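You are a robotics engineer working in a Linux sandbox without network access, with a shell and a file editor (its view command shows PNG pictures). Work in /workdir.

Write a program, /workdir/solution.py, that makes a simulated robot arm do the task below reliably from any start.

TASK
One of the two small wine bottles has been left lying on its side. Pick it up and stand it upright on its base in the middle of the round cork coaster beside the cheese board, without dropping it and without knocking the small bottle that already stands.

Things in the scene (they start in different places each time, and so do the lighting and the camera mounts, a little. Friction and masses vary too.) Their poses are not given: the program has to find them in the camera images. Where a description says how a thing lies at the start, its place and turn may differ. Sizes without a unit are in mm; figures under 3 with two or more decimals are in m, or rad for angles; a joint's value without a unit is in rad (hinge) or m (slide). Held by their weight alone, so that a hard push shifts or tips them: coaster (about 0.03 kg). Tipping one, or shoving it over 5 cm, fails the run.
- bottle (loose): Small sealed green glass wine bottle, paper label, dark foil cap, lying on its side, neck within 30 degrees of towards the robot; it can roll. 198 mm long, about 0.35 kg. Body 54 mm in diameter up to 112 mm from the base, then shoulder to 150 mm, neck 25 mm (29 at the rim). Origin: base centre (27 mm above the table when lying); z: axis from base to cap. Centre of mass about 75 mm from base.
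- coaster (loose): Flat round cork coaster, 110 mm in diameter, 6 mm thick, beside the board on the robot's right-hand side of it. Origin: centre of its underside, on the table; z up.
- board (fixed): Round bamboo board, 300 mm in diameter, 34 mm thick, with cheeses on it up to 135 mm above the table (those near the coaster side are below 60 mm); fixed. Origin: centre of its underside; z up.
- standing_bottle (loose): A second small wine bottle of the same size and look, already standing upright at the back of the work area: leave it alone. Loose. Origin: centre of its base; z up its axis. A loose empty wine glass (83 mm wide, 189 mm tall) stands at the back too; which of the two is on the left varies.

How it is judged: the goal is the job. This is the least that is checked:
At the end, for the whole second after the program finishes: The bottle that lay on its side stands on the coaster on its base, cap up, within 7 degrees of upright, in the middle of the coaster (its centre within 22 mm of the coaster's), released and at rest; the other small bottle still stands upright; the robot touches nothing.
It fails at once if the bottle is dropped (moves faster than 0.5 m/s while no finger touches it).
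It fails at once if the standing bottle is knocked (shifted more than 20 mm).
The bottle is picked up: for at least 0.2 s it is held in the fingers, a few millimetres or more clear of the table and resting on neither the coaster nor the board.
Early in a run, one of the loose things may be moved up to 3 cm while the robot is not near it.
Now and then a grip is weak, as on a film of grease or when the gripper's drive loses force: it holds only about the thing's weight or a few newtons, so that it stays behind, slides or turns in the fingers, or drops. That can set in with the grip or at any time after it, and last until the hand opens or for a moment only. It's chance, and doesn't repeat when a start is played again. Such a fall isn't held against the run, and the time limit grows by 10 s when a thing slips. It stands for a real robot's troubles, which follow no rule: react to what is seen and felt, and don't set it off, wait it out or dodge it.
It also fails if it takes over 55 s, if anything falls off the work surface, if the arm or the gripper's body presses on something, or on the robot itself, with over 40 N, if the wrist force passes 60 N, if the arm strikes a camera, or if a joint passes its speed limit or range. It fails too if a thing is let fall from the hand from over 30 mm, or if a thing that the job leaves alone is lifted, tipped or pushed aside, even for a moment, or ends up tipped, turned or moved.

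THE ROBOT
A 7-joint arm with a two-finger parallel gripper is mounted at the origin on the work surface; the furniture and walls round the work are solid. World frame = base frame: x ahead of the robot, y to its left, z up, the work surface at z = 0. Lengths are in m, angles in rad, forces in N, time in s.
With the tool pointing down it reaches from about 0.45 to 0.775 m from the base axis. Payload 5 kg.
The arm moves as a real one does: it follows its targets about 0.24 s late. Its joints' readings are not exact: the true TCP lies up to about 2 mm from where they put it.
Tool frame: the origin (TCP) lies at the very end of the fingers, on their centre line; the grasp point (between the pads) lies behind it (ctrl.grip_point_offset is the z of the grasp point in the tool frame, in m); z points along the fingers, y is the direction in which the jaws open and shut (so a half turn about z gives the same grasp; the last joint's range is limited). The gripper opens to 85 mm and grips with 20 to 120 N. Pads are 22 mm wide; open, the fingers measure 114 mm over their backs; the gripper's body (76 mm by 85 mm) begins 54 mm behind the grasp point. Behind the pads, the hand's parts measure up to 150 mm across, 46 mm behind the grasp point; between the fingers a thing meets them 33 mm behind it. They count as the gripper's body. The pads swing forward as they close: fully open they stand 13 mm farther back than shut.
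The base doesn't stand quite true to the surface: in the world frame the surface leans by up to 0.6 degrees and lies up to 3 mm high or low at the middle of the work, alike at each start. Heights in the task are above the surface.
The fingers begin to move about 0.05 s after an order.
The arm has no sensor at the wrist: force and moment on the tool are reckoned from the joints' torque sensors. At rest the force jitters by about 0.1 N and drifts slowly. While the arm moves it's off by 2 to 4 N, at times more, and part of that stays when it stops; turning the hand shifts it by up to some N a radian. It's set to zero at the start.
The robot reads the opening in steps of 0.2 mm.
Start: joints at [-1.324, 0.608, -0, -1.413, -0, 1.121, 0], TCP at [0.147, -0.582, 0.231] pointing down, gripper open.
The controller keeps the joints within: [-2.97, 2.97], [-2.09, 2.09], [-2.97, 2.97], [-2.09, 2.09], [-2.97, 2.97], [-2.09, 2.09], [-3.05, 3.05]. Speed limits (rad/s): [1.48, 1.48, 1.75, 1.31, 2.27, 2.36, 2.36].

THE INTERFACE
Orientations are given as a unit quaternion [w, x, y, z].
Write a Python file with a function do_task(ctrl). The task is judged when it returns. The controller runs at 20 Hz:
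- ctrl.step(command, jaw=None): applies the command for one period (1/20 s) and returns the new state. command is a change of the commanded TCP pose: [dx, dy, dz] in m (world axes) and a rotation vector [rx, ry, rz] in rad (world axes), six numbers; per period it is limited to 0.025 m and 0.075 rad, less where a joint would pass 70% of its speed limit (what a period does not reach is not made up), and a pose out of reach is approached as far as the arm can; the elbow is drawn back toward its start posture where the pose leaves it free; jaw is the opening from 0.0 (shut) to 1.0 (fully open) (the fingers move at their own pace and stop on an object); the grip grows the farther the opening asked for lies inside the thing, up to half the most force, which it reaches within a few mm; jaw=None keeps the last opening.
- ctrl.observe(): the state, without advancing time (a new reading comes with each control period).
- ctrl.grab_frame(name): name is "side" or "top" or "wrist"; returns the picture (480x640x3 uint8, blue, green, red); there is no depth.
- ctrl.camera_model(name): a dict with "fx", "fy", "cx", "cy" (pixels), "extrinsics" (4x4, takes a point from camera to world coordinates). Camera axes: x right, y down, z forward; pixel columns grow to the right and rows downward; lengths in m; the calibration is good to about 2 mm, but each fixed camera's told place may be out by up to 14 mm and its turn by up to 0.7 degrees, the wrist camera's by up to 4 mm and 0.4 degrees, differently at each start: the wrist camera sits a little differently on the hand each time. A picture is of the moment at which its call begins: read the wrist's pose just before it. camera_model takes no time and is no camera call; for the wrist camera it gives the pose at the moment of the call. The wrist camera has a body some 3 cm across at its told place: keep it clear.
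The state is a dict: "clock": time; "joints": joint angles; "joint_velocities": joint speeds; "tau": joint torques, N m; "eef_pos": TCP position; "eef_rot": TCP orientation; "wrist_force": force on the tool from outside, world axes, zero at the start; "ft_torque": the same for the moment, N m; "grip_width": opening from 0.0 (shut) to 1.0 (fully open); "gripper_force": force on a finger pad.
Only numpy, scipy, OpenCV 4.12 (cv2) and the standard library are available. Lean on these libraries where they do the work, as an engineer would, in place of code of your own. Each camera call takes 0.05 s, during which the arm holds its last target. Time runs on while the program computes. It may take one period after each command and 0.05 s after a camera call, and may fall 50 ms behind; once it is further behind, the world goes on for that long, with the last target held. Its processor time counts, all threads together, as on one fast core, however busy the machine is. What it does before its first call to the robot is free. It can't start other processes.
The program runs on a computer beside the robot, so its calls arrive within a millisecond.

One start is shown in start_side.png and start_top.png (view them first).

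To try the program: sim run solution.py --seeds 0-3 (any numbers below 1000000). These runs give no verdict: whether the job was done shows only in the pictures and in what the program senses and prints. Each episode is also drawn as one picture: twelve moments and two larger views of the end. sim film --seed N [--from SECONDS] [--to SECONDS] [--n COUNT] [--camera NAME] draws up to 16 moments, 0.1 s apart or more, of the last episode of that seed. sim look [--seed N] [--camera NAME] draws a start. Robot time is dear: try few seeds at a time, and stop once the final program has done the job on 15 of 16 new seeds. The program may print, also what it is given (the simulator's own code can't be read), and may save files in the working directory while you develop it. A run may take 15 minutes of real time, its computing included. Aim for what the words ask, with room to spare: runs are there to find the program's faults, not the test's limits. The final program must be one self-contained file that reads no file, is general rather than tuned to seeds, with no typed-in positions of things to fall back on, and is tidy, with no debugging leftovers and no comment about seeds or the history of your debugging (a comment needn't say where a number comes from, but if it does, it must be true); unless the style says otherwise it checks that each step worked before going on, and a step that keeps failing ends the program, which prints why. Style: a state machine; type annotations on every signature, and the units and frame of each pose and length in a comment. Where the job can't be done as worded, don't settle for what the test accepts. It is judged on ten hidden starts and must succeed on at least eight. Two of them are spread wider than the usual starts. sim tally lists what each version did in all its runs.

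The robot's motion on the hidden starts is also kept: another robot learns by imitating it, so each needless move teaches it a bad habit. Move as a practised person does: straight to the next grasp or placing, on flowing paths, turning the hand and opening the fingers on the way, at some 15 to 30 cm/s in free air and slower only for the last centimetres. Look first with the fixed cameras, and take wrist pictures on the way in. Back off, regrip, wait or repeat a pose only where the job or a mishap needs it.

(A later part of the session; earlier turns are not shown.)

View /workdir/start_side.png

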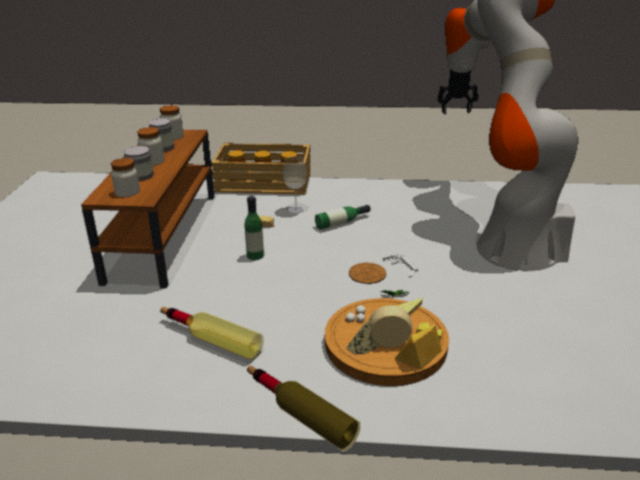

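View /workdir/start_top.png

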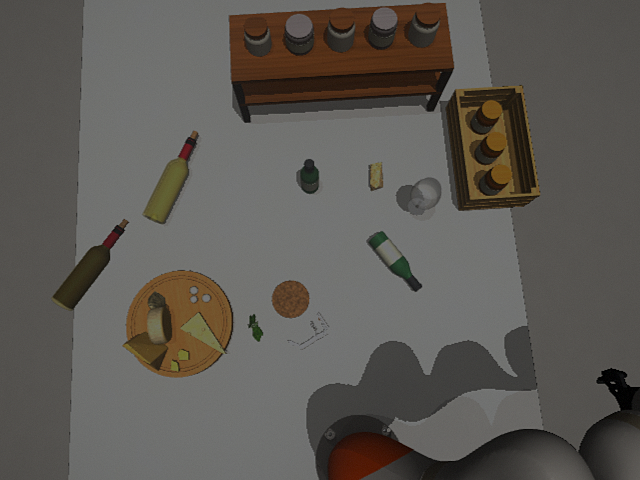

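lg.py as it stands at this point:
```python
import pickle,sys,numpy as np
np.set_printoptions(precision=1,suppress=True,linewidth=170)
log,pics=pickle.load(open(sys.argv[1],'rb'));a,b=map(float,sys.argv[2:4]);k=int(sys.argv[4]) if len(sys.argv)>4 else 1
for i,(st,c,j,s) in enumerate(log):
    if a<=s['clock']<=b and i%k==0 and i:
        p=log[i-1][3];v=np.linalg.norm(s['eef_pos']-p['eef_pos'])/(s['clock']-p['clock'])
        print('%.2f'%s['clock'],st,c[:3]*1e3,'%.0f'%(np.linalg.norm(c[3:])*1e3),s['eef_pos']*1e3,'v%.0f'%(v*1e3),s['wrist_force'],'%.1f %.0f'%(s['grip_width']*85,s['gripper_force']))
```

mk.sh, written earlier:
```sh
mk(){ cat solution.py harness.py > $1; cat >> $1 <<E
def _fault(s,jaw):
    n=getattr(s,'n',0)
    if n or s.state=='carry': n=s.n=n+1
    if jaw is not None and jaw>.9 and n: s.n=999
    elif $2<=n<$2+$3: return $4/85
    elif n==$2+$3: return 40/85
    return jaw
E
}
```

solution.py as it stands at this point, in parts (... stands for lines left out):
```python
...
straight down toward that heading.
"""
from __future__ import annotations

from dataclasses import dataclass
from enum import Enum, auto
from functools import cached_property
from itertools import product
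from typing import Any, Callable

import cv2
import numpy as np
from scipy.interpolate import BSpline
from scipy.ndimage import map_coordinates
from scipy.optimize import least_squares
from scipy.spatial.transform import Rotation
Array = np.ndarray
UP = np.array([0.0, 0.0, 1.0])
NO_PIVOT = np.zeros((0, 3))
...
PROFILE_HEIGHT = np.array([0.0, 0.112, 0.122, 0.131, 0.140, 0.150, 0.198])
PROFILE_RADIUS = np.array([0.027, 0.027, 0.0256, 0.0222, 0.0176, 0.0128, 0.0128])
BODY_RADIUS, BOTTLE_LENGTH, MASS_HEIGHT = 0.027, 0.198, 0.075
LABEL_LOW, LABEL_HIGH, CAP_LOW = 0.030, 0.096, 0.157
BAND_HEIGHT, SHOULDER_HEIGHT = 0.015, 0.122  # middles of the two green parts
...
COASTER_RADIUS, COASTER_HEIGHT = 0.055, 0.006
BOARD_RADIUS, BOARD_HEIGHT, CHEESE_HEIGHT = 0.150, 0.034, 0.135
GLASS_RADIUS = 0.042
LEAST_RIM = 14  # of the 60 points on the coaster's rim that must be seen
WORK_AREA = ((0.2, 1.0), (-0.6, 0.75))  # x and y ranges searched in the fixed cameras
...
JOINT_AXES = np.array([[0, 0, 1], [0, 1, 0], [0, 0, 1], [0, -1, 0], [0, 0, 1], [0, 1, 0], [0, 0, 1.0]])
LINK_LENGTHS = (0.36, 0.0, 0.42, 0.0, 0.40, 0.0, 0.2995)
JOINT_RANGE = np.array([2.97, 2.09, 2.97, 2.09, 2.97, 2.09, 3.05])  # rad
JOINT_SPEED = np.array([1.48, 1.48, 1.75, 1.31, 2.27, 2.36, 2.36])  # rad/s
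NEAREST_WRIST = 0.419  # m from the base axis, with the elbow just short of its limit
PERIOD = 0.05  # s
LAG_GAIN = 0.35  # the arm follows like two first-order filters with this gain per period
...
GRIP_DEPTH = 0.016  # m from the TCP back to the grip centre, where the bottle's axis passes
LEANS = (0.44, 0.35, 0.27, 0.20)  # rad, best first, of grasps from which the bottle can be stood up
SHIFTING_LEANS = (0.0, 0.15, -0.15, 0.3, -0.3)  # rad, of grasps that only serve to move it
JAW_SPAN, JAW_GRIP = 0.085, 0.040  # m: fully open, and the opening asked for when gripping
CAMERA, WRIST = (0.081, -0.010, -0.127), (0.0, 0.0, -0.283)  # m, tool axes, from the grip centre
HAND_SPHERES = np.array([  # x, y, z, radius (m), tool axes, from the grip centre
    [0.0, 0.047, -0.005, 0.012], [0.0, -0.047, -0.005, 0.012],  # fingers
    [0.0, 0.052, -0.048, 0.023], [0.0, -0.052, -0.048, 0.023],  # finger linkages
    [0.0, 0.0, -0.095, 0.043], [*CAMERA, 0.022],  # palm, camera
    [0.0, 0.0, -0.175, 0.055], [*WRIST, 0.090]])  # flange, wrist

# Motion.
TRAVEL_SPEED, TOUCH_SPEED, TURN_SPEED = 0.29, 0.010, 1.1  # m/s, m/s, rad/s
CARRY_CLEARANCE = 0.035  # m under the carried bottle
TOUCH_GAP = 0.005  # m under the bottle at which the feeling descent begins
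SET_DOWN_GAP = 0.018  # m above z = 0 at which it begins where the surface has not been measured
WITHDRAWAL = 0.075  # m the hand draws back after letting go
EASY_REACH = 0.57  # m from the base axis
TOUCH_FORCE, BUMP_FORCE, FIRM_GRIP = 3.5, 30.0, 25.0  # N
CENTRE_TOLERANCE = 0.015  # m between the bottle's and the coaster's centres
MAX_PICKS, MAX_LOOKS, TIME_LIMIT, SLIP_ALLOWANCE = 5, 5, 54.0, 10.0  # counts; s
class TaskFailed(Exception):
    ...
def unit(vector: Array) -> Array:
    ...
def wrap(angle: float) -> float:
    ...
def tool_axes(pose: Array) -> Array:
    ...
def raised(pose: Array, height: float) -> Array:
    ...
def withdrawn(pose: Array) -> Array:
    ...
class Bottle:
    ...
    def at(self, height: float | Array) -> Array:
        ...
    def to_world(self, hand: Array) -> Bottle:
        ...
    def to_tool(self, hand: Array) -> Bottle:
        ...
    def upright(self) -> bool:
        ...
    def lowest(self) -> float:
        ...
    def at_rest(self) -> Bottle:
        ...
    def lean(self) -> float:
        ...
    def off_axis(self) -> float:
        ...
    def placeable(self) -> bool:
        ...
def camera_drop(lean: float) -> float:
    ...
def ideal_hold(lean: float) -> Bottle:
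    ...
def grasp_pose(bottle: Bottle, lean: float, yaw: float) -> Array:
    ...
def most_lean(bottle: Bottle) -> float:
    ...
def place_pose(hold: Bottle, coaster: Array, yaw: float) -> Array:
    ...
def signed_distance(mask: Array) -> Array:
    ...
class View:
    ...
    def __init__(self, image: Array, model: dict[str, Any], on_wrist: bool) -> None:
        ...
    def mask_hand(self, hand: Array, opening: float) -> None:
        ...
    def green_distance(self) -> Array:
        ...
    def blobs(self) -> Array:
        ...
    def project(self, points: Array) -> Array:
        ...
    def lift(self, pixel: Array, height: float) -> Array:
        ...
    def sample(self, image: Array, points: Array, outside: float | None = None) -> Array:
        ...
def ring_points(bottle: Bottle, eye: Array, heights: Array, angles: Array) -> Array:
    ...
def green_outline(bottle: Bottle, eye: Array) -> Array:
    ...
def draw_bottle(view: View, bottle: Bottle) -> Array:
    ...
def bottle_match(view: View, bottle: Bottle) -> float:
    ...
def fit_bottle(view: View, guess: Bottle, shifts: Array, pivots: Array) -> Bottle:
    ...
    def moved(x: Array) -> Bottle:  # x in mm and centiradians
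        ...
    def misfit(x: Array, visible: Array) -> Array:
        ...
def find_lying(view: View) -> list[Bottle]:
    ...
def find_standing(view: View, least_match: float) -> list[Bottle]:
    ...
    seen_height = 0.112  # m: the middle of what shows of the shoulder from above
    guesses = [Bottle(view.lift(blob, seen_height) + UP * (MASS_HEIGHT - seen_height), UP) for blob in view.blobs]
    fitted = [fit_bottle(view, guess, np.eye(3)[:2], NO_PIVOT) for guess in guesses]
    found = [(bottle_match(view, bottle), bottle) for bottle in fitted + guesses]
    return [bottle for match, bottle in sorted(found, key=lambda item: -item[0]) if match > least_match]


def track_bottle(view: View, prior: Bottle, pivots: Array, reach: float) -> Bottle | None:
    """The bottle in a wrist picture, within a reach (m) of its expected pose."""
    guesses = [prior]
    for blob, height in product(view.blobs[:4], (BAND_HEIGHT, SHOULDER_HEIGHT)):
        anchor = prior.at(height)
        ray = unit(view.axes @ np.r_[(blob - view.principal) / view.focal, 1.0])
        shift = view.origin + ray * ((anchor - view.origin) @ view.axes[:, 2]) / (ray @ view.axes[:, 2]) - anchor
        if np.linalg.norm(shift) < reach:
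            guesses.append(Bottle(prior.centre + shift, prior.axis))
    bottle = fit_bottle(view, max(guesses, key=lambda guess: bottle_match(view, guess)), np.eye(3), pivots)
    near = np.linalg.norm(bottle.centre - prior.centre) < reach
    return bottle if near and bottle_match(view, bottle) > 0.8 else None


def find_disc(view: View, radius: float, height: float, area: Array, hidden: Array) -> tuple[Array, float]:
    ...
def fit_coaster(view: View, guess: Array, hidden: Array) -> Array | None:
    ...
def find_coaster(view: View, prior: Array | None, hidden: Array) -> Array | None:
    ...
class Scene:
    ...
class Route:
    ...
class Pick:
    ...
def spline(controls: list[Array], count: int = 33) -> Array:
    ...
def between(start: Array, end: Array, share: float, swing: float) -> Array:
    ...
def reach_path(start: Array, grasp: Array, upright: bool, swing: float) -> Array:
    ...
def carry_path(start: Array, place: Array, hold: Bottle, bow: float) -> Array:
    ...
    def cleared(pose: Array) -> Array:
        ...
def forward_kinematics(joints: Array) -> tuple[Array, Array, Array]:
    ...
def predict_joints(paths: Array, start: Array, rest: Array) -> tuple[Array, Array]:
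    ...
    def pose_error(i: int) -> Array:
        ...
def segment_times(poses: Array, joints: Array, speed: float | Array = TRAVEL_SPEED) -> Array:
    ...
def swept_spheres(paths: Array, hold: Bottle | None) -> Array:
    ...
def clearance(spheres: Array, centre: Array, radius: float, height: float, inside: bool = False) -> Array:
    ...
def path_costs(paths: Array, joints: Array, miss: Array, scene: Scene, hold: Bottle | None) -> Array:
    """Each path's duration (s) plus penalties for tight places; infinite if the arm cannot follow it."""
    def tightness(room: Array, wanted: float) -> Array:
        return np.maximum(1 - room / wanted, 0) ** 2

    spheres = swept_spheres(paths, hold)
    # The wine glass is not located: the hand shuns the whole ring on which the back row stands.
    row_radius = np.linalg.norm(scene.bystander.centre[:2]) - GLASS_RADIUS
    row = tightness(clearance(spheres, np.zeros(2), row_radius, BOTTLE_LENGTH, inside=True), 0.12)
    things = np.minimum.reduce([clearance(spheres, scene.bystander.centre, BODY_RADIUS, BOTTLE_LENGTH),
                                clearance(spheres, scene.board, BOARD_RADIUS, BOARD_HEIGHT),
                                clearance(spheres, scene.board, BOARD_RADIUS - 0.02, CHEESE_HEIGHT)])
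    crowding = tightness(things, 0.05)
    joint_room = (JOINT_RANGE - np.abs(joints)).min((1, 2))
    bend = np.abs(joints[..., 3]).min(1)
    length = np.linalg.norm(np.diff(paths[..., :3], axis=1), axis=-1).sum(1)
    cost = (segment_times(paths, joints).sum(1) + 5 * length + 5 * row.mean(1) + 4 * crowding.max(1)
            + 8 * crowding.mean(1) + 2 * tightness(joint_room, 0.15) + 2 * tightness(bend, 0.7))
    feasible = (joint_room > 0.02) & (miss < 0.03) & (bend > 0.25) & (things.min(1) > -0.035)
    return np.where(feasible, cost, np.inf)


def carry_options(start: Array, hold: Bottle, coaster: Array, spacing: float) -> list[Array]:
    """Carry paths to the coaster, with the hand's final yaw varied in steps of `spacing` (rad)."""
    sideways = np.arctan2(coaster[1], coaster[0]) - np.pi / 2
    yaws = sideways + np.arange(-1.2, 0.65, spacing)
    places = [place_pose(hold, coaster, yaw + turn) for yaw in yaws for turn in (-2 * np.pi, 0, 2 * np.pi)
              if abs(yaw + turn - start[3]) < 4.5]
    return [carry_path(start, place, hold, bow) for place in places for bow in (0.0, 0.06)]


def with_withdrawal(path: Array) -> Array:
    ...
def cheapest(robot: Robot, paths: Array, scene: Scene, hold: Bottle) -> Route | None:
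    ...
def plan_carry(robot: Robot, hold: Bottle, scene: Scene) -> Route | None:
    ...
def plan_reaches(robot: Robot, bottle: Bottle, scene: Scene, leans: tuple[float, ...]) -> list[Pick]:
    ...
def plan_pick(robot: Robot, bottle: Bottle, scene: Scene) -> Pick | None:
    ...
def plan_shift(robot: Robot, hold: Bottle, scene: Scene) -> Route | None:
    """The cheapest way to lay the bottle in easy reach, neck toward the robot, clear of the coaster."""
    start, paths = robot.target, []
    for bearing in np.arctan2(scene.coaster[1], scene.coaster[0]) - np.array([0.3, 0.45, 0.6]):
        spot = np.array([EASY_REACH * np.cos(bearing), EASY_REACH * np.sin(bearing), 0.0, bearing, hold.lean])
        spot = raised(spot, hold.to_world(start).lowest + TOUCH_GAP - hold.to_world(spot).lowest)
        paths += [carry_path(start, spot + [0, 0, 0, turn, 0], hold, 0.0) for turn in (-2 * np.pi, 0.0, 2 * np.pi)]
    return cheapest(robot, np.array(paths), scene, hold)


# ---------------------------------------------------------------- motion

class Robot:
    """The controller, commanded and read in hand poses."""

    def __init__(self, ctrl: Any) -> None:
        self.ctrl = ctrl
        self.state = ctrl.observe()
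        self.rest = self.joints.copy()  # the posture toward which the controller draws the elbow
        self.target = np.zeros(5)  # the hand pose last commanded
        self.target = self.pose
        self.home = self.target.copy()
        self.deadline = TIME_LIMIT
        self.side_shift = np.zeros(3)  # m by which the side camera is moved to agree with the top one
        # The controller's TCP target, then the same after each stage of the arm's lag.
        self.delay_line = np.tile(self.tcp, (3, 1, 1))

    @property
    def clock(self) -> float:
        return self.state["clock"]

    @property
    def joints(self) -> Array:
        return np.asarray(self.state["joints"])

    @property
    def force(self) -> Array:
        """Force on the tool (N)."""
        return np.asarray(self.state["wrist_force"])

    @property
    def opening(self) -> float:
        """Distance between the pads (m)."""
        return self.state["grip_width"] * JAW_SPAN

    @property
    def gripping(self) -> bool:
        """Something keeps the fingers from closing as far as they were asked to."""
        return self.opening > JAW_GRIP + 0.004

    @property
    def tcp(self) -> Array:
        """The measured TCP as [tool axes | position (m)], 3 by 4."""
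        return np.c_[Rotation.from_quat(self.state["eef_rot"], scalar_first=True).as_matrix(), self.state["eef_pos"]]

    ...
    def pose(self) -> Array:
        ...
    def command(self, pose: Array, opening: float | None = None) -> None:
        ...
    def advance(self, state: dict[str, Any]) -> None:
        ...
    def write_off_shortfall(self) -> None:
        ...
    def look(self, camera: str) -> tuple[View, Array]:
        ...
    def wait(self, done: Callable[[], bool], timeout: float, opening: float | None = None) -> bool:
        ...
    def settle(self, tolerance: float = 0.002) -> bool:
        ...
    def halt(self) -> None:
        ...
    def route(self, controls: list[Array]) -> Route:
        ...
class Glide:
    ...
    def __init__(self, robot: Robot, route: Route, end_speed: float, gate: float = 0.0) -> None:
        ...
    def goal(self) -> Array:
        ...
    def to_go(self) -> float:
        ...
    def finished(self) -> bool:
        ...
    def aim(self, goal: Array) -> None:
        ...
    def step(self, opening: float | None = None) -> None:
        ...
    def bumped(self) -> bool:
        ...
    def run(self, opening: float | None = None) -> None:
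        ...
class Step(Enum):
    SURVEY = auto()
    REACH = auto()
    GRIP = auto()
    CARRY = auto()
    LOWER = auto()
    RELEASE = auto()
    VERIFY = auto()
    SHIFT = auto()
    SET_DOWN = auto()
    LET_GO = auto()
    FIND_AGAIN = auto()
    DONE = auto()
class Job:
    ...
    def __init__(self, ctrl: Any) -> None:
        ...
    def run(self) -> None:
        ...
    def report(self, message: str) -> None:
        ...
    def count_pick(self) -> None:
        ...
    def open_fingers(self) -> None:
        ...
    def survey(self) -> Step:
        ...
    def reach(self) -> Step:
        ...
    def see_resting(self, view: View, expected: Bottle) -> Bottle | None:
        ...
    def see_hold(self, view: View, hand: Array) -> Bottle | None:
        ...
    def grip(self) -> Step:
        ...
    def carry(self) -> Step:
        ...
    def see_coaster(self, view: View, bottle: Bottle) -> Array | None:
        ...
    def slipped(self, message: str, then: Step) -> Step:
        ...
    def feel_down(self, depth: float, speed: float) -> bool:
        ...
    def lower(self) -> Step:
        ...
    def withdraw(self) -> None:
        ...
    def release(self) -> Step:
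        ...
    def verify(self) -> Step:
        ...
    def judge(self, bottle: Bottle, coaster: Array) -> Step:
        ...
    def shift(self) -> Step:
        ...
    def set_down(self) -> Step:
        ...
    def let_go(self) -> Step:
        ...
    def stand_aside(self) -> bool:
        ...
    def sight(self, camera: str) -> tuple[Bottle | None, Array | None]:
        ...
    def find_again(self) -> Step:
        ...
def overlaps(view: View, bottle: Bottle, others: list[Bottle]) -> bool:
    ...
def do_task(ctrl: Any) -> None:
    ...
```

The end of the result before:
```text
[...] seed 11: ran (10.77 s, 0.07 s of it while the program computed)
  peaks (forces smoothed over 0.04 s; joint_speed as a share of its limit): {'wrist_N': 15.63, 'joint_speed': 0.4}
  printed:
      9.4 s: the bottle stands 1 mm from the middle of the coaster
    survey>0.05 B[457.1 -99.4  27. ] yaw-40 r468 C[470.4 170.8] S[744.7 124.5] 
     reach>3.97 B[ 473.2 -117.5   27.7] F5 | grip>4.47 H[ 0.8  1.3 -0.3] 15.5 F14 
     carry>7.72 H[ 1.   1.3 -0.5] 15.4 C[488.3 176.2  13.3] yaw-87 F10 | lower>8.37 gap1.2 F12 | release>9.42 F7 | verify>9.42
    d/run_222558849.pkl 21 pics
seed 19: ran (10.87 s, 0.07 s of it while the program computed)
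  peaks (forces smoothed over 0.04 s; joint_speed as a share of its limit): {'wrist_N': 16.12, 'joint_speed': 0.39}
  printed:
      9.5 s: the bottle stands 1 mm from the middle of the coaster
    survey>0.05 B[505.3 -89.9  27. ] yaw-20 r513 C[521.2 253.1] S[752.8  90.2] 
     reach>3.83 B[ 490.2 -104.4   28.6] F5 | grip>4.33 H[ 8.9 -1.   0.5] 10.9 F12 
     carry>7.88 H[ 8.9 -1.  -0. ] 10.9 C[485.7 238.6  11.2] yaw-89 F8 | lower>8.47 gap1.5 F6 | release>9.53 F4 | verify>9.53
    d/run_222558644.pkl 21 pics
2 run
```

```bash
cd /workdir; . mk.sh; mk f1.py 3 200 54.14; mk f2.py 25 200 54.12
cat solution.py harness.py > f3.py; cat >> f3.py <<'E'
def _fault(s,jaw):
    if s.state=='grip' and s.job.picks==1 and jaw is not None and jaw<.9: return max(jaw,54.0/85)
    return jaw
_ml=most_lean;_n=[0]
def most_lean(b): return 0.0 if _n[0]==0 else _ml(b)
_sh=Job.shift
def _shift(self): _n[0]=1; return _sh(self)
Job.shift=_shift
E
mk f4.py 38 8 60; cat >> f4.py <<'E'
_si=Job.sight;_n=[0]
def _sight(self,c):
    _n[0]+=1
    return (None,None) if _n[0]<=3 else _si(self,c)
Job.sight=_sight
E
for p in "1 25" "2 26" "3 27" "4 28"; do set -- $p; sim run f$1.py --seeds $2; done
```

```text
seed 25: ran (10.78 s, 0.08 s of it while the program computed)
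  peaks (forces smoothed over 0.04 s; joint_speed as a share of its limit): {'wrist_N': 15.84, 'joint_speed': 0.43}
  printed:
      9.4 s: the bottle stands 0 mm from the middle of the coaster
    survey>0.05 B[ 473.6 -125.8   27. ] yaw4 r490 C[459.2 148.4] S[787.8 129.2] 
     reach>3.68 B[ 479.2 -120.2   30.3] F5 | grip>4.18 H[ 8.9 -1.7  1.7] 11.0 F14 
     carry>7.73 H[ 9.2 -1.8  1. ] 10.4 C[463.  175.2  12.5] yaw-78 F5 | lower>8.38 gap0.9 F10 | release>9.43 F5 | verify>9.43
    d/run_222585356.pkl 21 pics
seed 25 drawn, picture: /workdir/pics/film_27_25.png
1 run
seed 26: ran (11.35 s, 0.1 s of it while the program computed)
  peaks (forces smoothed over 0.04 s; joint_speed as a share of its limit): {'wrist_N': 17.52, 'joint_speed': 0.48}
  printed:
     10.0 s: the bottle stands 2 mm from the middle of the coaster
    survey>0.05 B[ 509.5 -177.2   27. ] yaw4 r539 C[538.  221.9] S[749.9  92.4] 
     reach>3.65 B[ 494.  -183.1   29.1] F5 | grip>4.15 H[ 1.  -0.1 -0.3] 19.9 F12 
     carry>8.30 H[ 1.1 -0.1 -1.5] 20.4 C[555.2 216.6  13.3] yaw-93 F7 | lower>8.95 gap1.2 F11 | release>10.00 F5 | verify>10.00
    d/run_222607853.pkl 23 pics
seed 26 drawn, picture: /workdir/pics/film_28_26.png
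1 run
seed 27: ran (19.39 s, 0.09 s of it while the program computed)
  peaks (forces smoothed over 0.04 s; joint_speed as a share of its limit): {'wrist_N': 16.21, 'joint_speed': 0.45}
  printed:
      4.4 s: weak grip, 10 N
      5.1 s: the bottle cannot be stood up from this grasp: moving it first
     18.0 s: the bottle stands 2 mm from the middle of the coaster
    survey>0.05 B[ 495.2 -160.8   27. ] yaw-22 r521 C[594.8 175.2] S[ 735.5 -302.2] 
     reach>3.69 B[ 481.8 -154.5   29.6] F6 | grip>4.64 F13 | grip>5.14 H[ 0.   2.2 -0.6] 0.4 F10 
     carry>5.14 H[ 0.   2.2 -0.6] 0.4 C[594.7 175.2   6. ] yaw-21 | shift>6.79 F7 | set_down>8.04 F27 | let_go>9.09 F5 | find_again>9.39 B[ 542.3 -177.7   30.1] yaw-18 r571 C[594.7 175.2] S[ 735.5 -302.2] F4 
     reach>11.84 B[ 542.5 -178.7   29.3] F6 | grip>12.34 H[0.4 2.6 1.4] 24.9 F10 
     carry>16.24 H[0.4 2.7 2.8] 24.0 C[586.  184.9   9.8] yaw-99 F7 | lower>16.99 gap0.4 F9 | release>18.04 F6 | verify>18.04
    d/run_222634349.pkl 33 pics
seed 27 drawn, picture: /workdir/pics/film_29_27.png
1 run
seed 28: ran (19.66 s, 0.11 s of it while the program computed)
  peaks (forces smoothed over 0.04 s; joint_speed as a share of its limit): {'wrist_N': 17.57, 'joint_speed': 0.51}
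  printed:
      7.2 s: the bottle is not between the pads
     11.1 s: the bottle stands 33 mm from the middle of the coaster
     18.3 s: the bottle stands 2 mm from the middle of the coaster
    survey>0.05 B[519.1 -61.3  27. ] yaw-47 r523 C[490.4 182.3] S[ 709.  -233.9] 
     reach>4.01 B[501.6 -82.7  29. ] F4 | grip>4.51 H[ 0.3 -1.3 -0.3] 19.9 F16 
     carry>7.21 H[ 36.2  -3.  -20.5] 28.3 C[495.2 168.    7.7] yaw-95 F10 | let_go>8.31 F4 | find_again>11.11 B[495.1 151.   75. ] yaw-180 r518 C[490.1 183.7] S[ 709.  -233.9] F6 
     reach>14.31 B[494.4 134.1  84. ] F5 | grip>14.81 H[-0.7 -1.5  2.6] 23.8 F10 
     carry>16.56 H[-0.7 -1.5  3.2] 23.6 C[495.9 167.9   8. ] yaw-95 F11 | lower>17.26 gap0.6 F9 | release>18.31 F4 | verify>18.31
    d/run_222664225.pkl 33 pics
seed 28 drawn, picture: /workdir/pics/film_30_28.png
1 run
```

View /workdir/pics/film_30_28.png

```bash
cd /workdir; python3 lg.py d/run_222585356.pkl 4.4 5.2 6;  python3 lg.py d/run_222607853.pkl 4.1 8.4 3; sed -n '/^class Glide/,$p' solution.py
```

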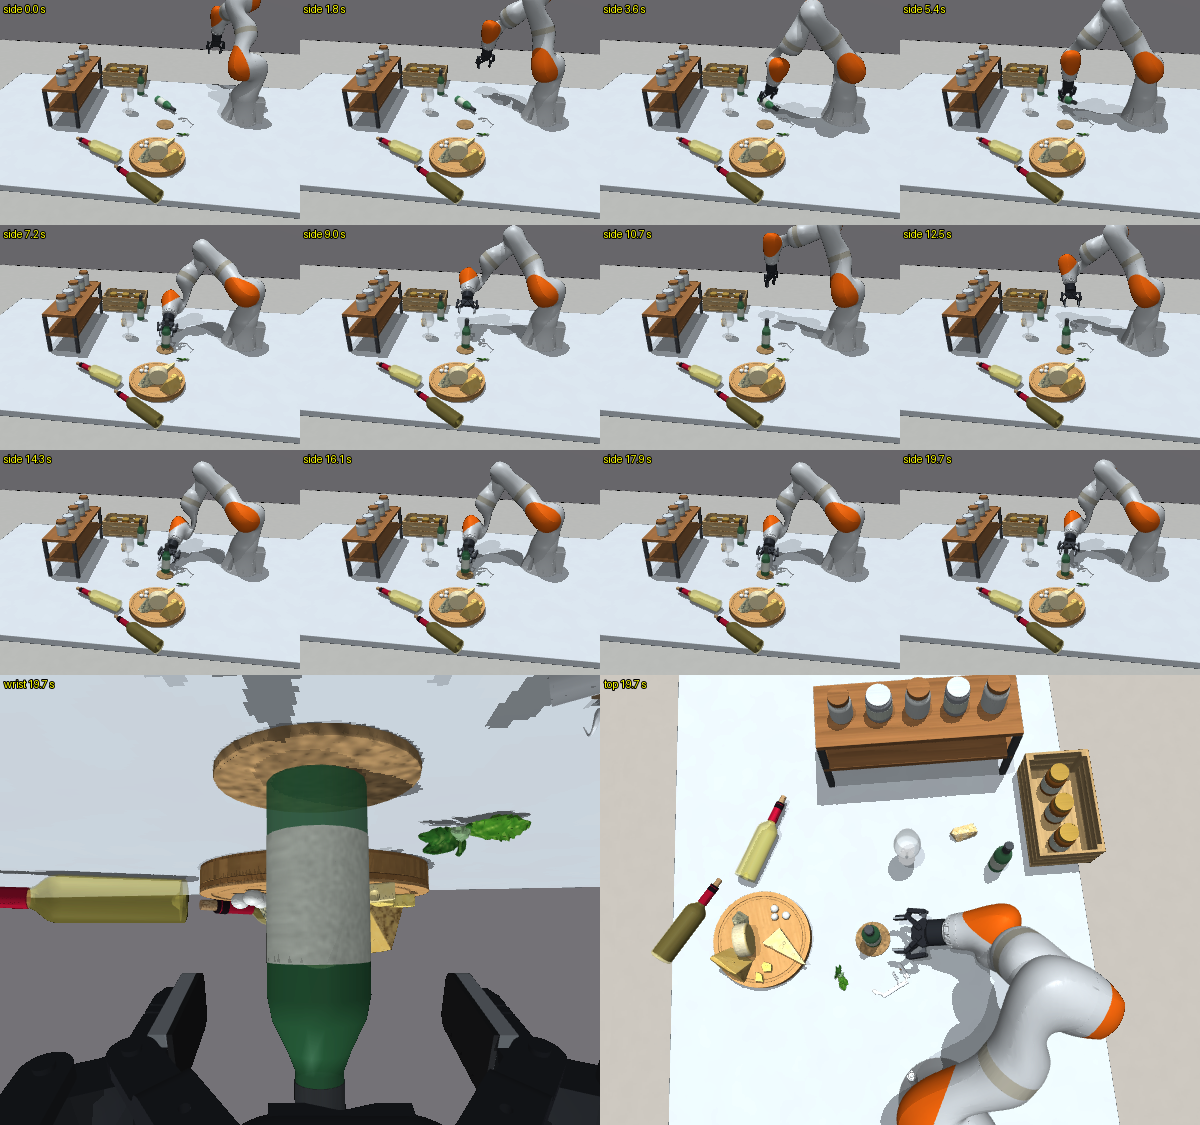

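```text
4.48 carry [-0.7  3.9  6. ] 29 [ 473.8 -119.8   21.5] v49 [-2.5  0.7 -2. ] 54.1 10
4.88 carry [-1.3  7.3  3.3] 51 [470.  -97.2  52.7] v127 [-1.9  1.2 -0.5] 54.1 10
4.15 grip [0. 0. 0.] 0 [ 499.4 -182.5   15.1] v7 [ 0.6  4.  -4.5] 53.0 63
4.35 carry [-0.6  1.4  5.1] 8 [ 499.3 -182.4   16.9] v14 [ 1.   4.1 -4.9] 53.0 63
4.55 carry [-1.6  3.9  4.2] 22 [ 497.8 -179.4   26.9] v68 [ 3.4  2.6 -2.1] 53.0 63
4.70 carry [-2.   5.1  2.8] 30 [ 495.2 -173.5   36. ] v82 [-0.2  3.1 -4.4] 53.0 63
4.90 carry [-2.3  6.1  2.5] 35 [ 489.4 -159.1   47.5] v93 [-0.4  3.  -5.2] 53.0 63
5.05 carry [-3.1  9.4  2.7] 54 [ 484.3 -145.9   54.3] v116 [ 1.3  1.3 -4.3] 53.0 63
5.25 carry [-2.6  9.9  2.1] 55 [ 476.2 -121.7   63.1] v138 [ 0.6  1.  -4. ] 53.0 63
5.45 carry [-1.9 10.2  1.9] 54 [467.5 -90.1  71. ] v178 [-0.2  1.7 -4.5] 53.0 63
5.60 carry [-1.1 10.1  1.8] 55 [462.  -66.9  76.2] v167 [-0.   1.8 -4. ] 53.0 63
5.80 carry [-0.  10.1  1.7] 55 [456.7 -32.7  82.6] v163 [ 0.6  0.9 -3.9] 54.1 8
5.95 carry [ 1.1 10.2  1.5] 55 [454.7  -8.   86.9] v176 [-1.   1.6 -5. ] 54.1 8
6.15 carry [ 2.1 10.2  1.3] 55 [455.4  26.   92.3] v160 [-0.   1.6 -4.2] 54.1 8
6.35 carry [ 3.  10.1  1.2] 56 [460.1  61.3  97.1] v186 [ 0.6  1.7 -3.8] 54.1 8
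6.50 carry [ 3.9 10.1  1.1] 55 [465.6  85.5 100.3] v173 [ 0.8  2.8 -2.8] 54.1 8
6.70 carry [ 8.3 11.2  2.1] 55 [477.  120.4 104.2] v171 [-1.  2. -4.] 54.1 8
6.85 carry [5.7 8.8 0.3] 46 [491.7 146.8 108.1] v222 [-0.5  1.5 -4.4] 54.1 8
7.05 carry [ 4.1  6.1 -0.7] 33 [513.7 180.7 112.1] v175 [ 0.2  0.5 -2.9] 54.1 8
7.25 carry [ 2.4  2.4 -1.3] 20 [531.5 206.4 112.2] v146 [ 0.6  3.5 -4.7] 54.1 8
7.40 carry [ 1.   1.1 -1. ] 8 [540.4 218.1 110.7] v87 [ 0.7  1.9 -1.9] 54.1 8
7.60 carry [ 1.   0.9 -1.2] 9 [547.9 226.9 107.2] v42 [ 2.   2.7 -1.4] 54.1 8
7.75 carry [ 0.7  0.8 -1.7] 6 [551.  229.8 104.7] v32 [-0.2  3.5 -1.4] 54.1 8
7.95 carry [ 0.1 -0.2 -1.2] 2 [553.7 232.4 100. ] v27 [ 2.   3.9 -3.1] 54.1 8
8.15 carry [ 0.1  0.1 -1.2] 1 [555.2 233.   95.4] v24 [ 1.2  2.8 -3.5] 54.1 8
8.30 carry [ 0.   0.  -0.5] 0 [555.7 233.1  92.5] v20 [ 0.4  2.3 -2.6] 54.1 8
class Glide:
    """Follows a route one period at a time, slowing toward its end, while its goal is being refined."""

    def __init__(self, robot: Robot, route: Route, end_speed: float, gate: float = 0.0) -> None:
        """`end_speed` is in m/s. The last `gate` m are entered only once the goal is confirmed."""
        self.robot, self.poses = robot, route.poses
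        lengths = np.linalg.norm(np.diff(self.poses[:, :3], axis=0), axis=1)
        self.distances = np.r_[np.cumsum(lengths[::-1])[::-1], 0.0]  # m still to go from each pose
        speeds = np.minimum(TRAVEL_SPEED, end_speed + 2.2 * (self.distances[1:] + lengths / 2))
        self.times = np.r_[0.0, np.cumsum(segment_times(self.poses, route.joints, speeds) + 1e-6)]
        self.gate_time = np.interp(-gate, -self.distances, self.times)
        self.confirmed = gate == 0.0
        self.time = self.pace = self.held_up = 0.0
        self.offset, self.wanted_offset = np.zeros(5), np.zeros(5)
        self.steps = 0

    @property
    def goal(self) -> Array:
        return self.poses[-1] + self.wanted_offset

    @property
    def to_go(self) -> float:
        """Path length (m) not yet commanded."""
        return float(np.interp(self.time, self.times, self.distances))

    @property
    def finished(self) -> bool:
        return self.time >= self.times[-1] and np.abs(self.wanted_offset - self.offset).max() < 0.002

    def aim(self, goal: Array) -> None:
        self.wanted_offset = goal - self.poses[-1]

    def step(self, opening: float | None = None) -> None:
        error = self.wanted_offset - self.offset
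        excess = max(1.0, np.linalg.norm(error[:3]) / 0.016, np.linalg.norm(error[3:]) / 0.08)
        self.offset += 0.3 * error / excess
        self.pace = min(1.0, self.pace + 0.14)
        if not self.confirmed or np.linalg.norm(error[:2]) > 0.008 or np.linalg.norm(error[3:]) > 0.08:
            self.pace = min(self.pace, max(0.0, self.gate_time - self.time) / 0.2)
        self.held_up = self.held_up + PERIOD if self.pace < 0.1 else 0.0
        self.time += self.pace * PERIOD
        self.steps += 1
        pose = np.array([np.interp(self.time, self.times, column) for column in self.poses.T])
        self.robot.command(pose + self.offset, opening)

    @property
    def bumped(self) -> bool:
        return self.steps > 6 and np.linalg.norm(self.robot.force) > BUMP_FORCE

    def run(self, opening: float | None = None) -> None:
        """Follow the route to its end, or until the hand meets something."""
        while not self.finished:
            self.step(opening)
            if self.bumped:
                self.robot.halt()
                return


# ---------------------------------------------------------------- the job

class Step(Enum):
    SURVEY = auto()
    REACH = auto()
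    GRIP = auto()
    CARRY = auto()
    LOWER = auto()
    RELEASE = auto()
    VERIFY = auto()
    SHIFT = auto()
    SET_DOWN = auto()
    LET_GO = auto()
    FIND_AGAIN = auto()
    DONE = auto()


class Job:
    """The state machine: each step's method returns the step to take next."""

    scene: Scene
    bottle: Bottle  # where the bottle rests, world frame
    hold: Bottle  # how it sits in the hand, tool frame

    def __init__(self, ctrl: Any) -> None:
        self.robot = Robot(ctrl)
        self.picks = 0

    def run(self) -> None:
        steps = {Step.SURVEY: self.survey, Step.REACH: self.reach, Step.GRIP: self.grip,
                 Step.CARRY: self.carry, Step.LOWER: self.lower, Step.RELEASE: self.release,
                 Step.VERIFY: self.verify, Step.SHIFT: self.shift, Step.SET_DOWN: self.set_down,
                 Step.LET_GO: self.let_go, Step.FIND_AGAIN: self.find_again}
        step = Step.SURVEY
        while step is not Step.DONE:
            step = steps[step]()

    def report(self, message: str) -> None:
        print(f"{self.robot.clock:5.1f} s: {message}")

    def count_pick(self) -> None:
        self.picks += 1
        if self.picks > MAX_PICKS:
            raise TaskFailed(f"the bottle is not on the coaster after {MAX_PICKS} tries")

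    def open_fingers(self) -> None:
        if not self.robot.wait(lambda: self.robot.opening > 0.072, 1.5, JAW_SPAN):
            raise TaskFailed("the fingers do not open")

    def survey(self) -> Step:
        """Find everything with the fixed cameras; the side one fills in what the top one misses."""
        robot = self.robot
        found: dict[str, Any] = {}
        top, side = robot.look("top")[0], robot.look("side")[0]
        coasters = [find_coaster(view, None, view.hidden) for view in (top, side)]
        if all(coaster is not None for coaster in coasters):
            robot.side_shift = coasters[0] - coasters[1]
        for camera in (None, *("side", "top") * MAX_LOOKS):
            view = top if camera is None else robot.look(camera)[0]
            board, score = find_disc(view, BOARD_RADIUS, BOARD_HEIGHT, np.array(WORK_AREA), view.hidden)
            lying = find_lying(view)
            standing = [bottle for bottle in find_standing(view, 0.4)
                        if not overlaps(view, bottle, lying) and np.linalg.norm(bottle.centre[:2]) > EASY_REACH]
            seen = {"lying bottle": next(iter(lying), None), "standing bottle": next(iter(standing), None),
                    "coaster": find_coaster(view, None, view.hidden), "board": board if score > 0.5 else None}
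            found = {name: thing for name, thing in seen.items() if thing is not None} | found
            if len(found) == len(seen):
                self.scene = Scene(found["coaster"], found["board"], found["standing bottle"])
                self.bottle = found["lying bottle"]
                return Step.REACH
        raise TaskFailed("could not see the " + " or the ".join(sorted(set(seen) - set(found))))

    def reach(self) -> Step:
        """Go to the grasp, correcting it with wrist pictures on the way in."""
        robot = self.robot
        self.count_pick()
        pick = plan_pick(robot, self.bottle, self.scene)
        if pick is None and self.stand_aside():
            pick = plan_pick(robot, self.bottle, self.scene)
        if pick is None:
            raise TaskFailed("the bottle is where the arm cannot grip it")
        glide = Glide(robot, pick.route, end_speed=0.04, gate=0.065)
        # Near the base the lean is settled by the first wrist picture, which is the more exact.
        lean = pick.lean if most_lean(self.bottle) > 0 else LEANS[0]
        while not glide.finished:
            glide.step(JAW_SPAN)
            if glide.bumped or glide.held_up > 1.0:
                self.report("bumped on the way in" if glide.bumped else "the bottle is not where it was")
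                robot.halt()
                return Step.LET_GO
            if glide.steps % 4 == 1 and glide.to_go < 0.2 and (glide.to_go > 0.012 or not glide.confirmed):
                seen = self.see_resting(robot.look("wrist")[0], self.bottle)
                if seen is not None:
                    lean = lean if glide.confirmed else min(lean, most_lean(seen))
                    self.bottle, glide.confirmed = seen, True
                    glide.aim(grasp_pose(seen, lean, glide.goal[3]))
        robot.settle(0.004)
        return Step.GRIP

    def see_resting(self, view: View, expected: Bottle) -> Bottle | None:
        """The bottle in a wrist picture, if it rests on the table or the coaster as expected."""
        seen = track_bottle(view, expected, NO_PIVOT if expected.upright else UP[None], 0.07)
        return seen if seen is not None and -0.01 < seen.lowest < 0.022 else None

    def see_hold(self, view: View, hand: Array) -> Bottle | None:
        """The hold in a wrist picture, allowing for the bottle having slid or turned between the pads."""
        for angle in (0.0, 0.35, -0.35):
            turn = Rotation.from_rotvec([0.0, angle, 0.0])
            prior = Bottle(turn.apply(self.hold.centre), turn.apply(self.hold.axis)).to_world(hand)
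            seen = track_bottle(view, prior, tool_axes(hand)[:, 1][None], 0.05)
            if seen is not None:
                return seen.to_tool(hand)
        return None

    def grip(self) -> Step:
        """Close on the bottle; the first time, see meanwhile whether the coaster has been moved."""
        robot = self.robot
        grasp, snug = robot.target, 2 * BODY_RADIUS + 0.001
        robot.command(grasp, snug)
        if self.picks == 1:
            view, _ = robot.look("top")
            coaster = find_coaster(view, self.scene.coaster, view.hidden)
            self.scene.coaster = self.scene.coaster if coaster is None else coaster
        robot.wait(lambda: robot.opening < snug + 0.012, 0.5)
        # The pads swing forward as they squeeze: rising meanwhile keeps them from pressing on the table.
        for opening in (snug, *np.linspace(snug - 0.002, snug - 0.006, 4)):
            robot.command(raised(robot.target, 0.0 if self.bottle.upright else 0.0006), opening)
        firm = robot.wait(lambda: robot.state["gripper_force"] > FIRM_GRIP, 0.3, JAW_GRIP)
        if abs(robot.opening - 2 * BODY_RADIUS) > 0.005:
            self.report(f"the fingers closed to {robot.opening * 1000:.0f} mm, not on the bottle's body")
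            return Step.LET_GO
        if not firm:
            self.report(f"weak grip, {robot.state['gripper_force']:.0f} N")
            self.count_pick()
            robot.command(grasp, JAW_SPAN)
            self.open_fingers()
            return Step.GRIP
        self.hold = self.bottle.to_tool(robot.pose)
        self.hold = self.see_hold(*robot.look("wrist")) or self.hold
        return Step.CARRY

    def carry(self) -> Step:
        """Lift, turn upright and bring over the coaster, watching the hold and the coaster."""
        robot, scene = self.robot, self.scene
        route = plan_carry(robot, self.hold, scene) if self.hold.placeable else None
        if route is None:
            self.report("the bottle cannot be stood up from this grasp: moving it first")
            return Step.SHIFT
        glide = Glide(robot, route, end_speed=TOUCH_SPEED + 0.005, gate=0.018)
        while not glide.finished and glide.held_up < 1.0:
            glide.step()
            if not robot.gripping:
                return self.slipped("the bottle left the fingers", Step.LET_GO)
            if glide.bumped:
                self.report("bumped while carrying")
                robot.halt()
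                return Step.SET_DOWN
            if glide.steps % 5:
                continue
            for _ in range(3):
                view, hand = robot.look("wrist")
                hold = self.see_hold(view, hand)
                if hold is not None:
                    break
            else:
                return self.slipped("lost sight of the bottle in the hand", Step.SET_DOWN)
            self.hold, self.bottle = hold, hold.to_world(hand).at_rest
            if hold.off_axis > 0.022:
                return self.slipped("the bottle is not between the pads", Step.LET_GO)
            if not hold.placeable:
                return self.slipped("the bottle slid too far in the fingers", Step.SET_DOWN)
            if glide.to_go < 0.15:
                coaster = self.see_coaster(view, hold.to_world(hand))
                if coaster is not None:
                    scene.coaster = coaster
                    glide.confirmed |= np.linalg.norm((self.bottle.centre - coaster)[:2]) < 0.04
            glide.aim(place_pose(hold, scene.coaster, glide.goal[3]))
        if not glide.confirmed:
            self.report("the wrist camera did not find the coaster: going by the fixed cameras")
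        return Step.LOWER

    def see_coaster(self, view: View, bottle: Bottle) -> Array | None:
        """The coaster in a wrist picture in which the bottle may hide a part of it."""
        hidden = cv2.dilate(draw_bottle(view, bottle), np.ones((13, 13))) | view.hidden
        return find_coaster(view, self.scene.coaster, hidden)

    def slipped(self, message: str, then: Step) -> Step:
        self.report(message)
        self.robot.deadline = TIME_LIMIT + SLIP_ALLOWANCE
        return then

    def feel_down(self, depth: float, speed: float) -> bool:
        """Descend at a speed (m/s), by at most a depth (m); on a touch, stop pressing and start to open."""
        robot = self.robot
        floor = robot.target[2] - depth
        forces = [robot.force[2]]
        while robot.target[2] > floor and robot.gripping:
            robot.command(raised(robot.target, -speed * PERIOD))
            if robot.force[2] > min(np.median(forces[-8:]) + TOUCH_FORCE, BUMP_FORCE):
                robot.command(raised(robot.target, robot.pose[2] - robot.target[2] + 0.0005), JAW_SPAN)
                return True
            forces.append(robot.force[2])
        return False

    def lower(self) -> Step:
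        """Put the base on the coaster by feel."""
        gap = self.hold.to_world(self.robot.target).lowest - self.scene.coaster[2]
        if not self.feel_down(gap + 0.010, TOUCH_SPEED):
            self.report("felt no firm touch on the coaster")
        return Step.RELEASE

    def withdraw(self) -> None:
        """Open the fingers and draw them clear of the bottle."""
        robot = self.robot
        self.open_fingers()
        Glide(robot, robot.route([withdrawn(robot.target)]), end_speed=0.1).run()
        robot.settle(0.005)

    def release(self) -> Step:
        """Leave the bottle standing."""
        self.bottle = Bottle(self.hold.to_world(self.robot.pose).centre, UP)
        self.withdraw()
        return Step.VERIFY

    def verify(self) -> Step:
        """See that the bottle stands in the middle of the coaster."""
        for _ in range(2):
            view, _ = self.robot.look("wrist")
            bottle = self.see_resting(view, self.bottle)
            if bottle is None:
                continue
            coaster = self.see_coaster(view, bottle)
            if coaster is not None:
                self.bottle, self.scene.coaster = bottle, coaster
                return self.judge(bottle, coaster)
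        self.report("the wrist camera does not show the bottle on the coaster")
        return Step.FIND_AGAIN

    def judge(self, bottle: Bottle, coaster: Array) -> Step:
        """Done if the standing bottle is centred, otherwise move it."""
        off_centre = np.linalg.norm((bottle.centre - coaster)[:2])
        self.report(f"the bottle stands {off_centre * 1000:.0f} mm from the middle of the coaster")
        return Step.DONE if off_centre < CENTRE_TOLERANCE else Step.REACH

    def shift(self) -> Step:
        """Lay the bottle where it can be gripped better."""
        route = plan_shift(self.robot, self.hold, self.scene)
        if route is not None:
            Glide(self.robot, route, end_speed=TOUCH_SPEED).run()
        return Step.SET_DOWN

    def set_down(self) -> Step:
        """Put a badly held bottle down where it is: on its base if nearly upright, else on its side."""
        robot = self.robot
        pose, held = robot.target.copy(), self.hold.to_world(robot.target)
        on_base = held.upright and self.hold.lean > 0.1
        if held.lowest > 2 * SET_DOWN_GAP and robot.gripping:
            pose[4] = self.hold.lean - (np.pi / 2 if on_base else 0.0)
            rest = raised(pose, SET_DOWN_GAP - self.hold.to_world(pose).lowest)
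            Glide(robot, robot.route([raised(rest, 0.02), rest]), end_speed=TOUCH_SPEED).run()
        self.bottle = self.hold.to_world(robot.target).at_rest
        depth = max(0.0, self.hold.to_world(robot.target).lowest) + 0.005
        self.feel_down(depth, TOUCH_SPEED if on_base else 0.7 * TOUCH_SPEED)  # on its side it is a harder stop
        return Step.LET_GO

    def let_go(self) -> Step:
        """After a mishap: open the hand and draw it back far enough to see the bottle."""
        self.withdraw()
        return Step.FIND_AGAIN

    def stand_aside(self) -> bool:
        """Move the hand up and part of the way home, out of the cameras' way; False if already there."""
        robot = self.robot
        start = robot.target
        if np.linalg.norm(start[:2] - robot.home[:2]) < 0.2:
            return False
        bearing, home_bearing = np.arctan2(start[1], start[0]), np.arctan2(robot.home[1], robot.home[0])
        swings = np.linspace(bearing, max(home_bearing, bearing - 0.7), 3)[1:]
        arc = [np.array([0.56 * np.cos(swing), 0.56 * np.sin(swing), 0.28, swing, 0.0]) for swing in swings]
        arc[0][3:] = (start[3:] + arc[1][3:]) / 2
        Glide(robot, robot.route([raised(start, max(0.0, 0.28 - start[2])), *arc]), end_speed=0.1).run()
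        robot.settle(0.005)
        return True

    def sight(self, camera: str) -> tuple[Bottle | None, Array | None]:
        """The bottle, lying or standing, and the coaster; the wrist camera only looks where it last was."""
        view, _ = self.robot.look(camera)
        if view.on_wrist:
            bottle = self.see_resting(view, self.bottle)
            return bottle, None if bottle is None else self.see_coaster(view, bottle)
        lying = find_lying(view)
        standing = [bottle for bottle in find_standing(view, 0.56)
                    if np.linalg.norm(bottle.centre - self.scene.bystander.centre) > 0.08]
        return next(iter(lying + standing), None), find_coaster(view, self.scene.coaster, view.hidden)

    def find_again(self) -> Step:
        """Find the bottle after a mishap, and let it come to rest."""
        robot = self.robot
        for _ in range(MAX_LOOKS):
            for camera in ("wrist", "top", "side"):
                bottle, coaster = self.sight(camera)
                while bottle is not None:
                    robot.wait(lambda: False, 0.3)
                    before, (bottle, coaster) = bottle, self.sight(camera)
                    if bottle is not None and np.linalg.norm(bottle.centre - before.centre) < 0.003:
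                        self.bottle = bottle
                        if coaster is not None and camera != "side":
                            self.scene.coaster = coaster
                        return self.judge(bottle, coaster) if bottle.upright and coaster is not None else Step.REACH
            self.stand_aside()
        raise TaskFailed("could not find the bottle again")


def overlaps(view: View, bottle: Bottle, others: list[Bottle]) -> bool:
    """Whether a bottle's shoulder appears on one of the other bottles."""
    return any(view.sample(draw_bottle(view, other), bottle.at(np.array([SHOULDER_HEIGHT])))[0] > 0
               for other in others)


def do_task(ctrl: Any) -> None:
    try:
        Job(ctrl).run()
    except TaskFailed as failure:
        print(f"stopped: {failure}")
```

```bash
cd /workdir; python3 - <<'E'
s=open('solution.py').read()
def rep(a,b,n=1):
    global s
    assert s.count(a)==n,(s.count(a),a)
    s=s.replace(a,b)
rep("end_speed + 2.2 *","end_speed + 2.8 *")
rep("0.29, 0.010, 1.1 ","0.29, 0.010, 1.2 ")
rep("inside=True), 0.12)","inside=True), 0.10)")
rep("for bow in (0.0, 0.06)","for bow in (0.0, 0.03, 0.06)")
rep("def run(self, opening: float | None = None) -> None:","def run(self) -> None:")
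rep("            self.step(opening)\n","            self.step()\n")
a=s.index("def overlaps(");b=s.index("def do_task")
ov=s[a:b];s=s[:a]+s[b:]
rep("def track_bottle(",'''def overlaps(view: View, standing: Bottle, lying: Bottle) -> bool:
    """Whether the standing bottle's shoulder appears on the lying bottle."""
    return view.sample(draw_bottle(view, lying), standing.at(np.array([SHOULDER_HEIGHT])))[0] > 0


def track_bottle(''')
rep('''            lying = find_lying(view)
            standing = [bottle for bottle in find_standing(view, 0.4)
                        if not overlaps(view, bottle, lying) and np.linalg.norm(bottle.centre[:2]) > EASY_REACH]
''','''            lying = find_lying(view)[:1]
            standing = [bottle for bottle in find_standing(view, 0.4) if np.linalg.norm(bottle.centre[:2]) > EASY_REACH
                        and not any(overlaps(view, bottle, other) for other in lying)]
''')
rep('''        lying = find_lying(view)
        standing = [bottle for bottle in find_standing(view, 0.56)
                    if np.linalg.norm(bottle.centre - self.scene.bystander.centre) > 0.08]
''','''        bystander = self.scene.bystander
        lying = [bottle for bottle in find_lying(view) if not overlaps(view, bystander, bottle)]
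        standing = [bottle for bottle in find_standing(view, 0.56)
                    if np.linalg.norm(bottle.centre - bystander.centre) > 0.08]
''')
rep('''        top, side = robot.look("top")[0], robot.look("side")[0]
        coasters = [find_coaster(view, None, view.hidden) for view in (top, side)]
        if all(coaster is not None for coaster in coasters):
            robot.side_shift = coasters[0] - coasters[1]
        for camera in (None, *("side", "top") * MAX_LOOKS):
            view = top if camera is None else robot.look(camera)[0]
''','''        top, side = robot.look("top")[0], robot.look("side")[0]
        coasters = [find_coaster(view, None, view.hidden) for view in (top, side)]
        if all(coaster is not None for coaster in coasters):
            robot.side_shift = coasters[0] - coasters[1]
        further_views = (robot.look(camera)[0] for camera in ("side", "top") * MAX_LOOKS)
        for view in chain([top], further_views):
''')
rep("from itertools import product","from itertools import chain, product")
rep('''    @property
    def tcp(self)''','''    @property
    def firm(self) -> bool:
        """The pads press as a sound grip does."""
        return self.state["gripper_force"] > FIRM_GRIP

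    @property
    def tcp(self)''')
rep('lambda: robot.state["gripper_force"] > FIRM_GRIP','lambda: robot.firm')
rep("if glide.steps % 5:","if glide.steps % (5 if robot.firm else 2):")
rep('''        pose, held = robot.target.copy(), self.hold.to_world(robot.target)
        on_base = held.upright and self.hold.lean > 0.1
        if held.lowest > 2 * SET_DOWN_GAP and robot.gripping:
            pose[4] = self.hold.lean - (np.pi / 2 if on_base else 0.0)
            rest = raised(pose, SET_DOWN_GAP - self.hold.to_world(pose).lowest)
            Glide(robot, robot.route([raised(rest, 0.02), rest]), end_speed=TOUCH_SPEED).run()
''','''        robot.settle(0.005)
        self.hold = self.see_hold(*robot.look("wrist")) or self.hold
        held = self.hold.to_world(robot.target)
        on_base = held.upright and self.hold.lean > 0.1
        rest = np.r_[robot.target[:4], self.hold.lean - (np.pi / 2 if on_base else 0.0)]
        rest = raised(rest, min(SET_DOWN_GAP, held.lowest + 0.003) - self.hold.to_world(rest).lowest)
        if robot.gripping and (held.lowest > SET_DOWN_GAP + 0.005 or abs(rest[4] - robot.target[4]) > 0.08):
            Glide(robot, robot.route([raised(rest, 0.015), rest]), end_speed=TOUCH_SPEED).run()
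''')
rep('''        self.robot.deadline = TIME''','''        self.robot.deadline = TIME''')
rep('''    def slipped(self, message: str, then: Step) -> Step:
''','''    def slipped(self, message: str, then: Step) -> Step:
        """Report a slip, take the extra time it allows, and go on with the given step."""
''')
open('solution.py','w').write(s)
E
python3 -m pyflakes solution.py 2>&1 | head; awk 'length>120' solution.py; sed -n '1,75p' solution.py
. mk.sh; mk f1.py 36 3 54.6; mk f2.py 18 2 54.8; sim run f1.py --seeds 29;  sim run f2.py --seeds 30
```

```text
    fits = np.count_nonzero(np.abs(fit.fun) < 2.0) >= max(LEAST_RIM, 0.7 * len(rim)) and abs(centre[2] - COASTER_HEIGHT) < 0.015
"""Stand the lying wine bottle upright in the middle of the coaster.

The hand grips the bottle at its centre of mass, leaning toward its base, so that after a
quarter turn the hand still points somewhat downward and the wrist stays clear of the table.

Lengths are in m, angles in rad, times in s and forces in N. Positions and directions are in
the world frame unless a comment names another frame.

A hand pose is [x, y, z, yaw, tilt] of the grip centre, with the jaws opening horizontally.
Yaw is the heading of the tool's x axis (the camera's side). Tilt swings the fingers from
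straight down toward that heading.
"""
from __future__ import annotations

from dataclasses import dataclass
from enum import Enum, auto
from functools import cached_property
from itertools import chain, product
from typing import Any, Callable

import cv2
import numpy as np
from scipy.interpolate import BSpline
from scipy.ndimage import map_coordinates
from scipy.optimize import least_squares
from scipy.spatial.transform import Rotation

Array = np.ndarray
UP = np.array([0.0, 0.0, 1.0])
NO_PIVOT = np.zeros((0, 3))

# Bottle, in its own frame: heights along the axis from the base, and radii (m).
PROFILE_HEIGHT = np.array([0.0, 0.112, 0.122, 0.131, 0.140, 0.150, 0.198])
PROFILE_RADIUS = np.array([0.027, 0.027, 0.0256, 0.0222, 0.0176, 0.0128, 0.0128])
BODY_RADIUS, BOTTLE_LENGTH, MASS_HEIGHT = 0.027, 0.198, 0.075
LABEL_LOW, LABEL_HIGH, CAP_LOW = 0.030, 0.096, 0.157
BAND_HEIGHT, SHOULDER_HEIGHT = 0.015, 0.122  # middles of the two green parts

# Other things (m).
COASTER_RADIUS, COASTER_HEIGHT = 0.055, 0.006
BOARD_RADIUS, BOARD_HEIGHT, CHEESE_HEIGHT = 0.150, 0.034, 0.135
GLASS_RADIUS = 0.042
LEAST_RIM = 14  # of the 60 points on the coaster's rim that must be seen
WORK_AREA = ((0.2, 1.0), (-0.6, 0.75))  # x and y ranges searched in the fixed cameras

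# Arm: each joint's axis in its own frame and the length of the link after it (m).
JOINT_AXES = np.array([[0, 0, 1], [0, 1, 0], [0, 0, 1], [0, -1, 0], [0, 0, 1], [0, 1, 0], [0, 0, 1.0]])
LINK_LENGTHS = (0.36, 0.0, 0.42, 0.0, 0.40, 0.0, 0.2995)
JOINT_RANGE = np.array([2.97, 2.09, 2.97, 2.09, 2.97, 2.09, 3.05])  # rad
JOINT_SPEED = np.array([1.48, 1.48, 1.75, 1.31, 2.27, 2.36, 2.36])  # rad/s
NEAREST_WRIST = 0.419  # m from the base axis, with the elbow just short of its limit
PERIOD = 0.05  # s
LAG_GAIN = 0.35  # the arm follows like two first-order filters with this gain per period

# Hand.
GRIP_DEPTH = 0.016  # m from the TCP back to the grip centre, where the bottle's axis passes
LEANS = (0.44, 0.35, 0.27, 0.20)  # rad, best first, of grasps from which the bottle can be stood up
SHIFTING_LEANS = (0.0, 0.15, -0.15, 0.3, -0.3)  # rad, of grasps that only serve to move it
JAW_SPAN, JAW_GRIP = 0.085, 0.040  # m: fully open, and the opening asked for when gripping
CAMERA, WRIST = (0.081, -0.010, -0.127), (0.0, 0.0, -0.283)  # m, tool axes, from the grip centre
HAND_SPHERES = np.array([  # x, y, z, radius (m), tool axes, from the grip centre
    [0.0, 0.047, -0.005, 0.012], [0.0, -0.047, -0.005, 0.012],  # fingers
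    [0.0, 0.052, -0.048, 0.023], [0.0, -0.052, -0.048, 0.023],  # finger linkages
    [0.0, 0.0, -0.095, 0.043], [*CAMERA, 0.022],  # palm, camera
    [0.0, 0.0, -0.175, 0.055], [*WRIST, 0.090]])  # flange, wrist

# Motion.
TRAVEL_SPEED, TOUCH_SPEED, TURN_SPEED = 0.29, 0.010, 1.2  # m/s, m/s, rad/s
CARRY_CLEARANCE = 0.035  # m under the carried bottle
TOUCH_GAP = 0.005  # m under the bottle at which the feeling descent begins
SET_DOWN_GAP = 0.018  # m above z = 0 at which it begins where the surface has not been measured
WITHDRAWAL = 0.075  # m the hand draws back after letting go
EASY_REACH = 0.57  # m from the base axis
TOUCH_FORCE, BUMP_FORCE, FIRM_GRIP = 3.5, 30.0, 25.0  # N
CENTRE_TOLERANCE = 0.015  # m between the bottle's and the coaster's centres
seed 29: ran (11.08 s, 0.08 s of it while the program computed)
  peaks (forces smoothed over 0.04 s; joint_speed as a share of its limit): {'wrist_N': 16.17, 'joint_speed': 0.44}
  printed:
      9.4 s: the wrist camera does not show the bottle on the coaster
      9.7 s: the bottle stands 4 mm from the middle of the coaster
    survey>0.05 B[ 493.  -128.7   27. ] yaw-14 r510 C[525.   90.4] S[810.  101.1] 
     reach>3.63 B[ 519.2 -133.5   29.9] F7 | grip>4.13 H[ 8.4  0.4 -0.6] 11.7 F14 
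     carry>7.63 H[39.   3.5  2.6] 6.1 C[533.2  93.6  13.7] yaw-89 F11 | lower>8.28 gap0.9 F12 | release>9.33 F8 | verify>9.38 | find_again>9.73 B[530.7  95.1  89.5] yaw-180 r539 C[534.4  95.3] S[810.  101.1] F7
    d/run_222738493.pkl 24 pics
seed 29 drawn, picture: /workdir/pics/film_31_29.png
1 run
seed 30: ran (16.02 s, 0.12 s of it while the program computed)
  peaks (forces smoothed over 0.04 s; joint_speed as a share of its limit): {'wrist_N': 16.51, 'joint_speed': 0.46}
  printed:
      5.1 s: the bottle slid too far in the fingers
     14.7 s: the bottle stands 1 mm from the middle of the coaster
    survey>0.05 B[ 509.9 -224.4   27. ] yaw-8 r557 C[591.  198.2] S[ 769.3 -307.2] 
     reach>3.42 B[ 516.9 -218.1   27.2] F5 | grip>3.92 H[ 0.5  0.6 -1.2] 19.7 F13 
     carry>5.12 H[ 2.   0.4 21.2] 21.2 C[571.  218.1   6. ] yaw-38 F7 | set_down>5.52 F3 | let_go>6.27 F3 | find_again>6.87 B[551.8 -12.3  30.3] yaw-34 r552 C[571.  218.1] S[ 769.3 -307.2] F2 
     reach>9.32 B[551.4 -17.3  25.3] F5 | grip>9.82 H[ 1.   0.5 -1.2] 25.1 F9 
     carry>13.02 H[ 1.1  0.4 -0.3] 24.0 C[586.3 229.   11.6] yaw-86 F7 | lower>13.67 gap1.0 F11 | release>14.67 F4 | verify>14.67
    d/run_222765692.pkl 34 pics
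seed 30 drawn, picture: /workdir/pics/film_32_30.png
1 run
```

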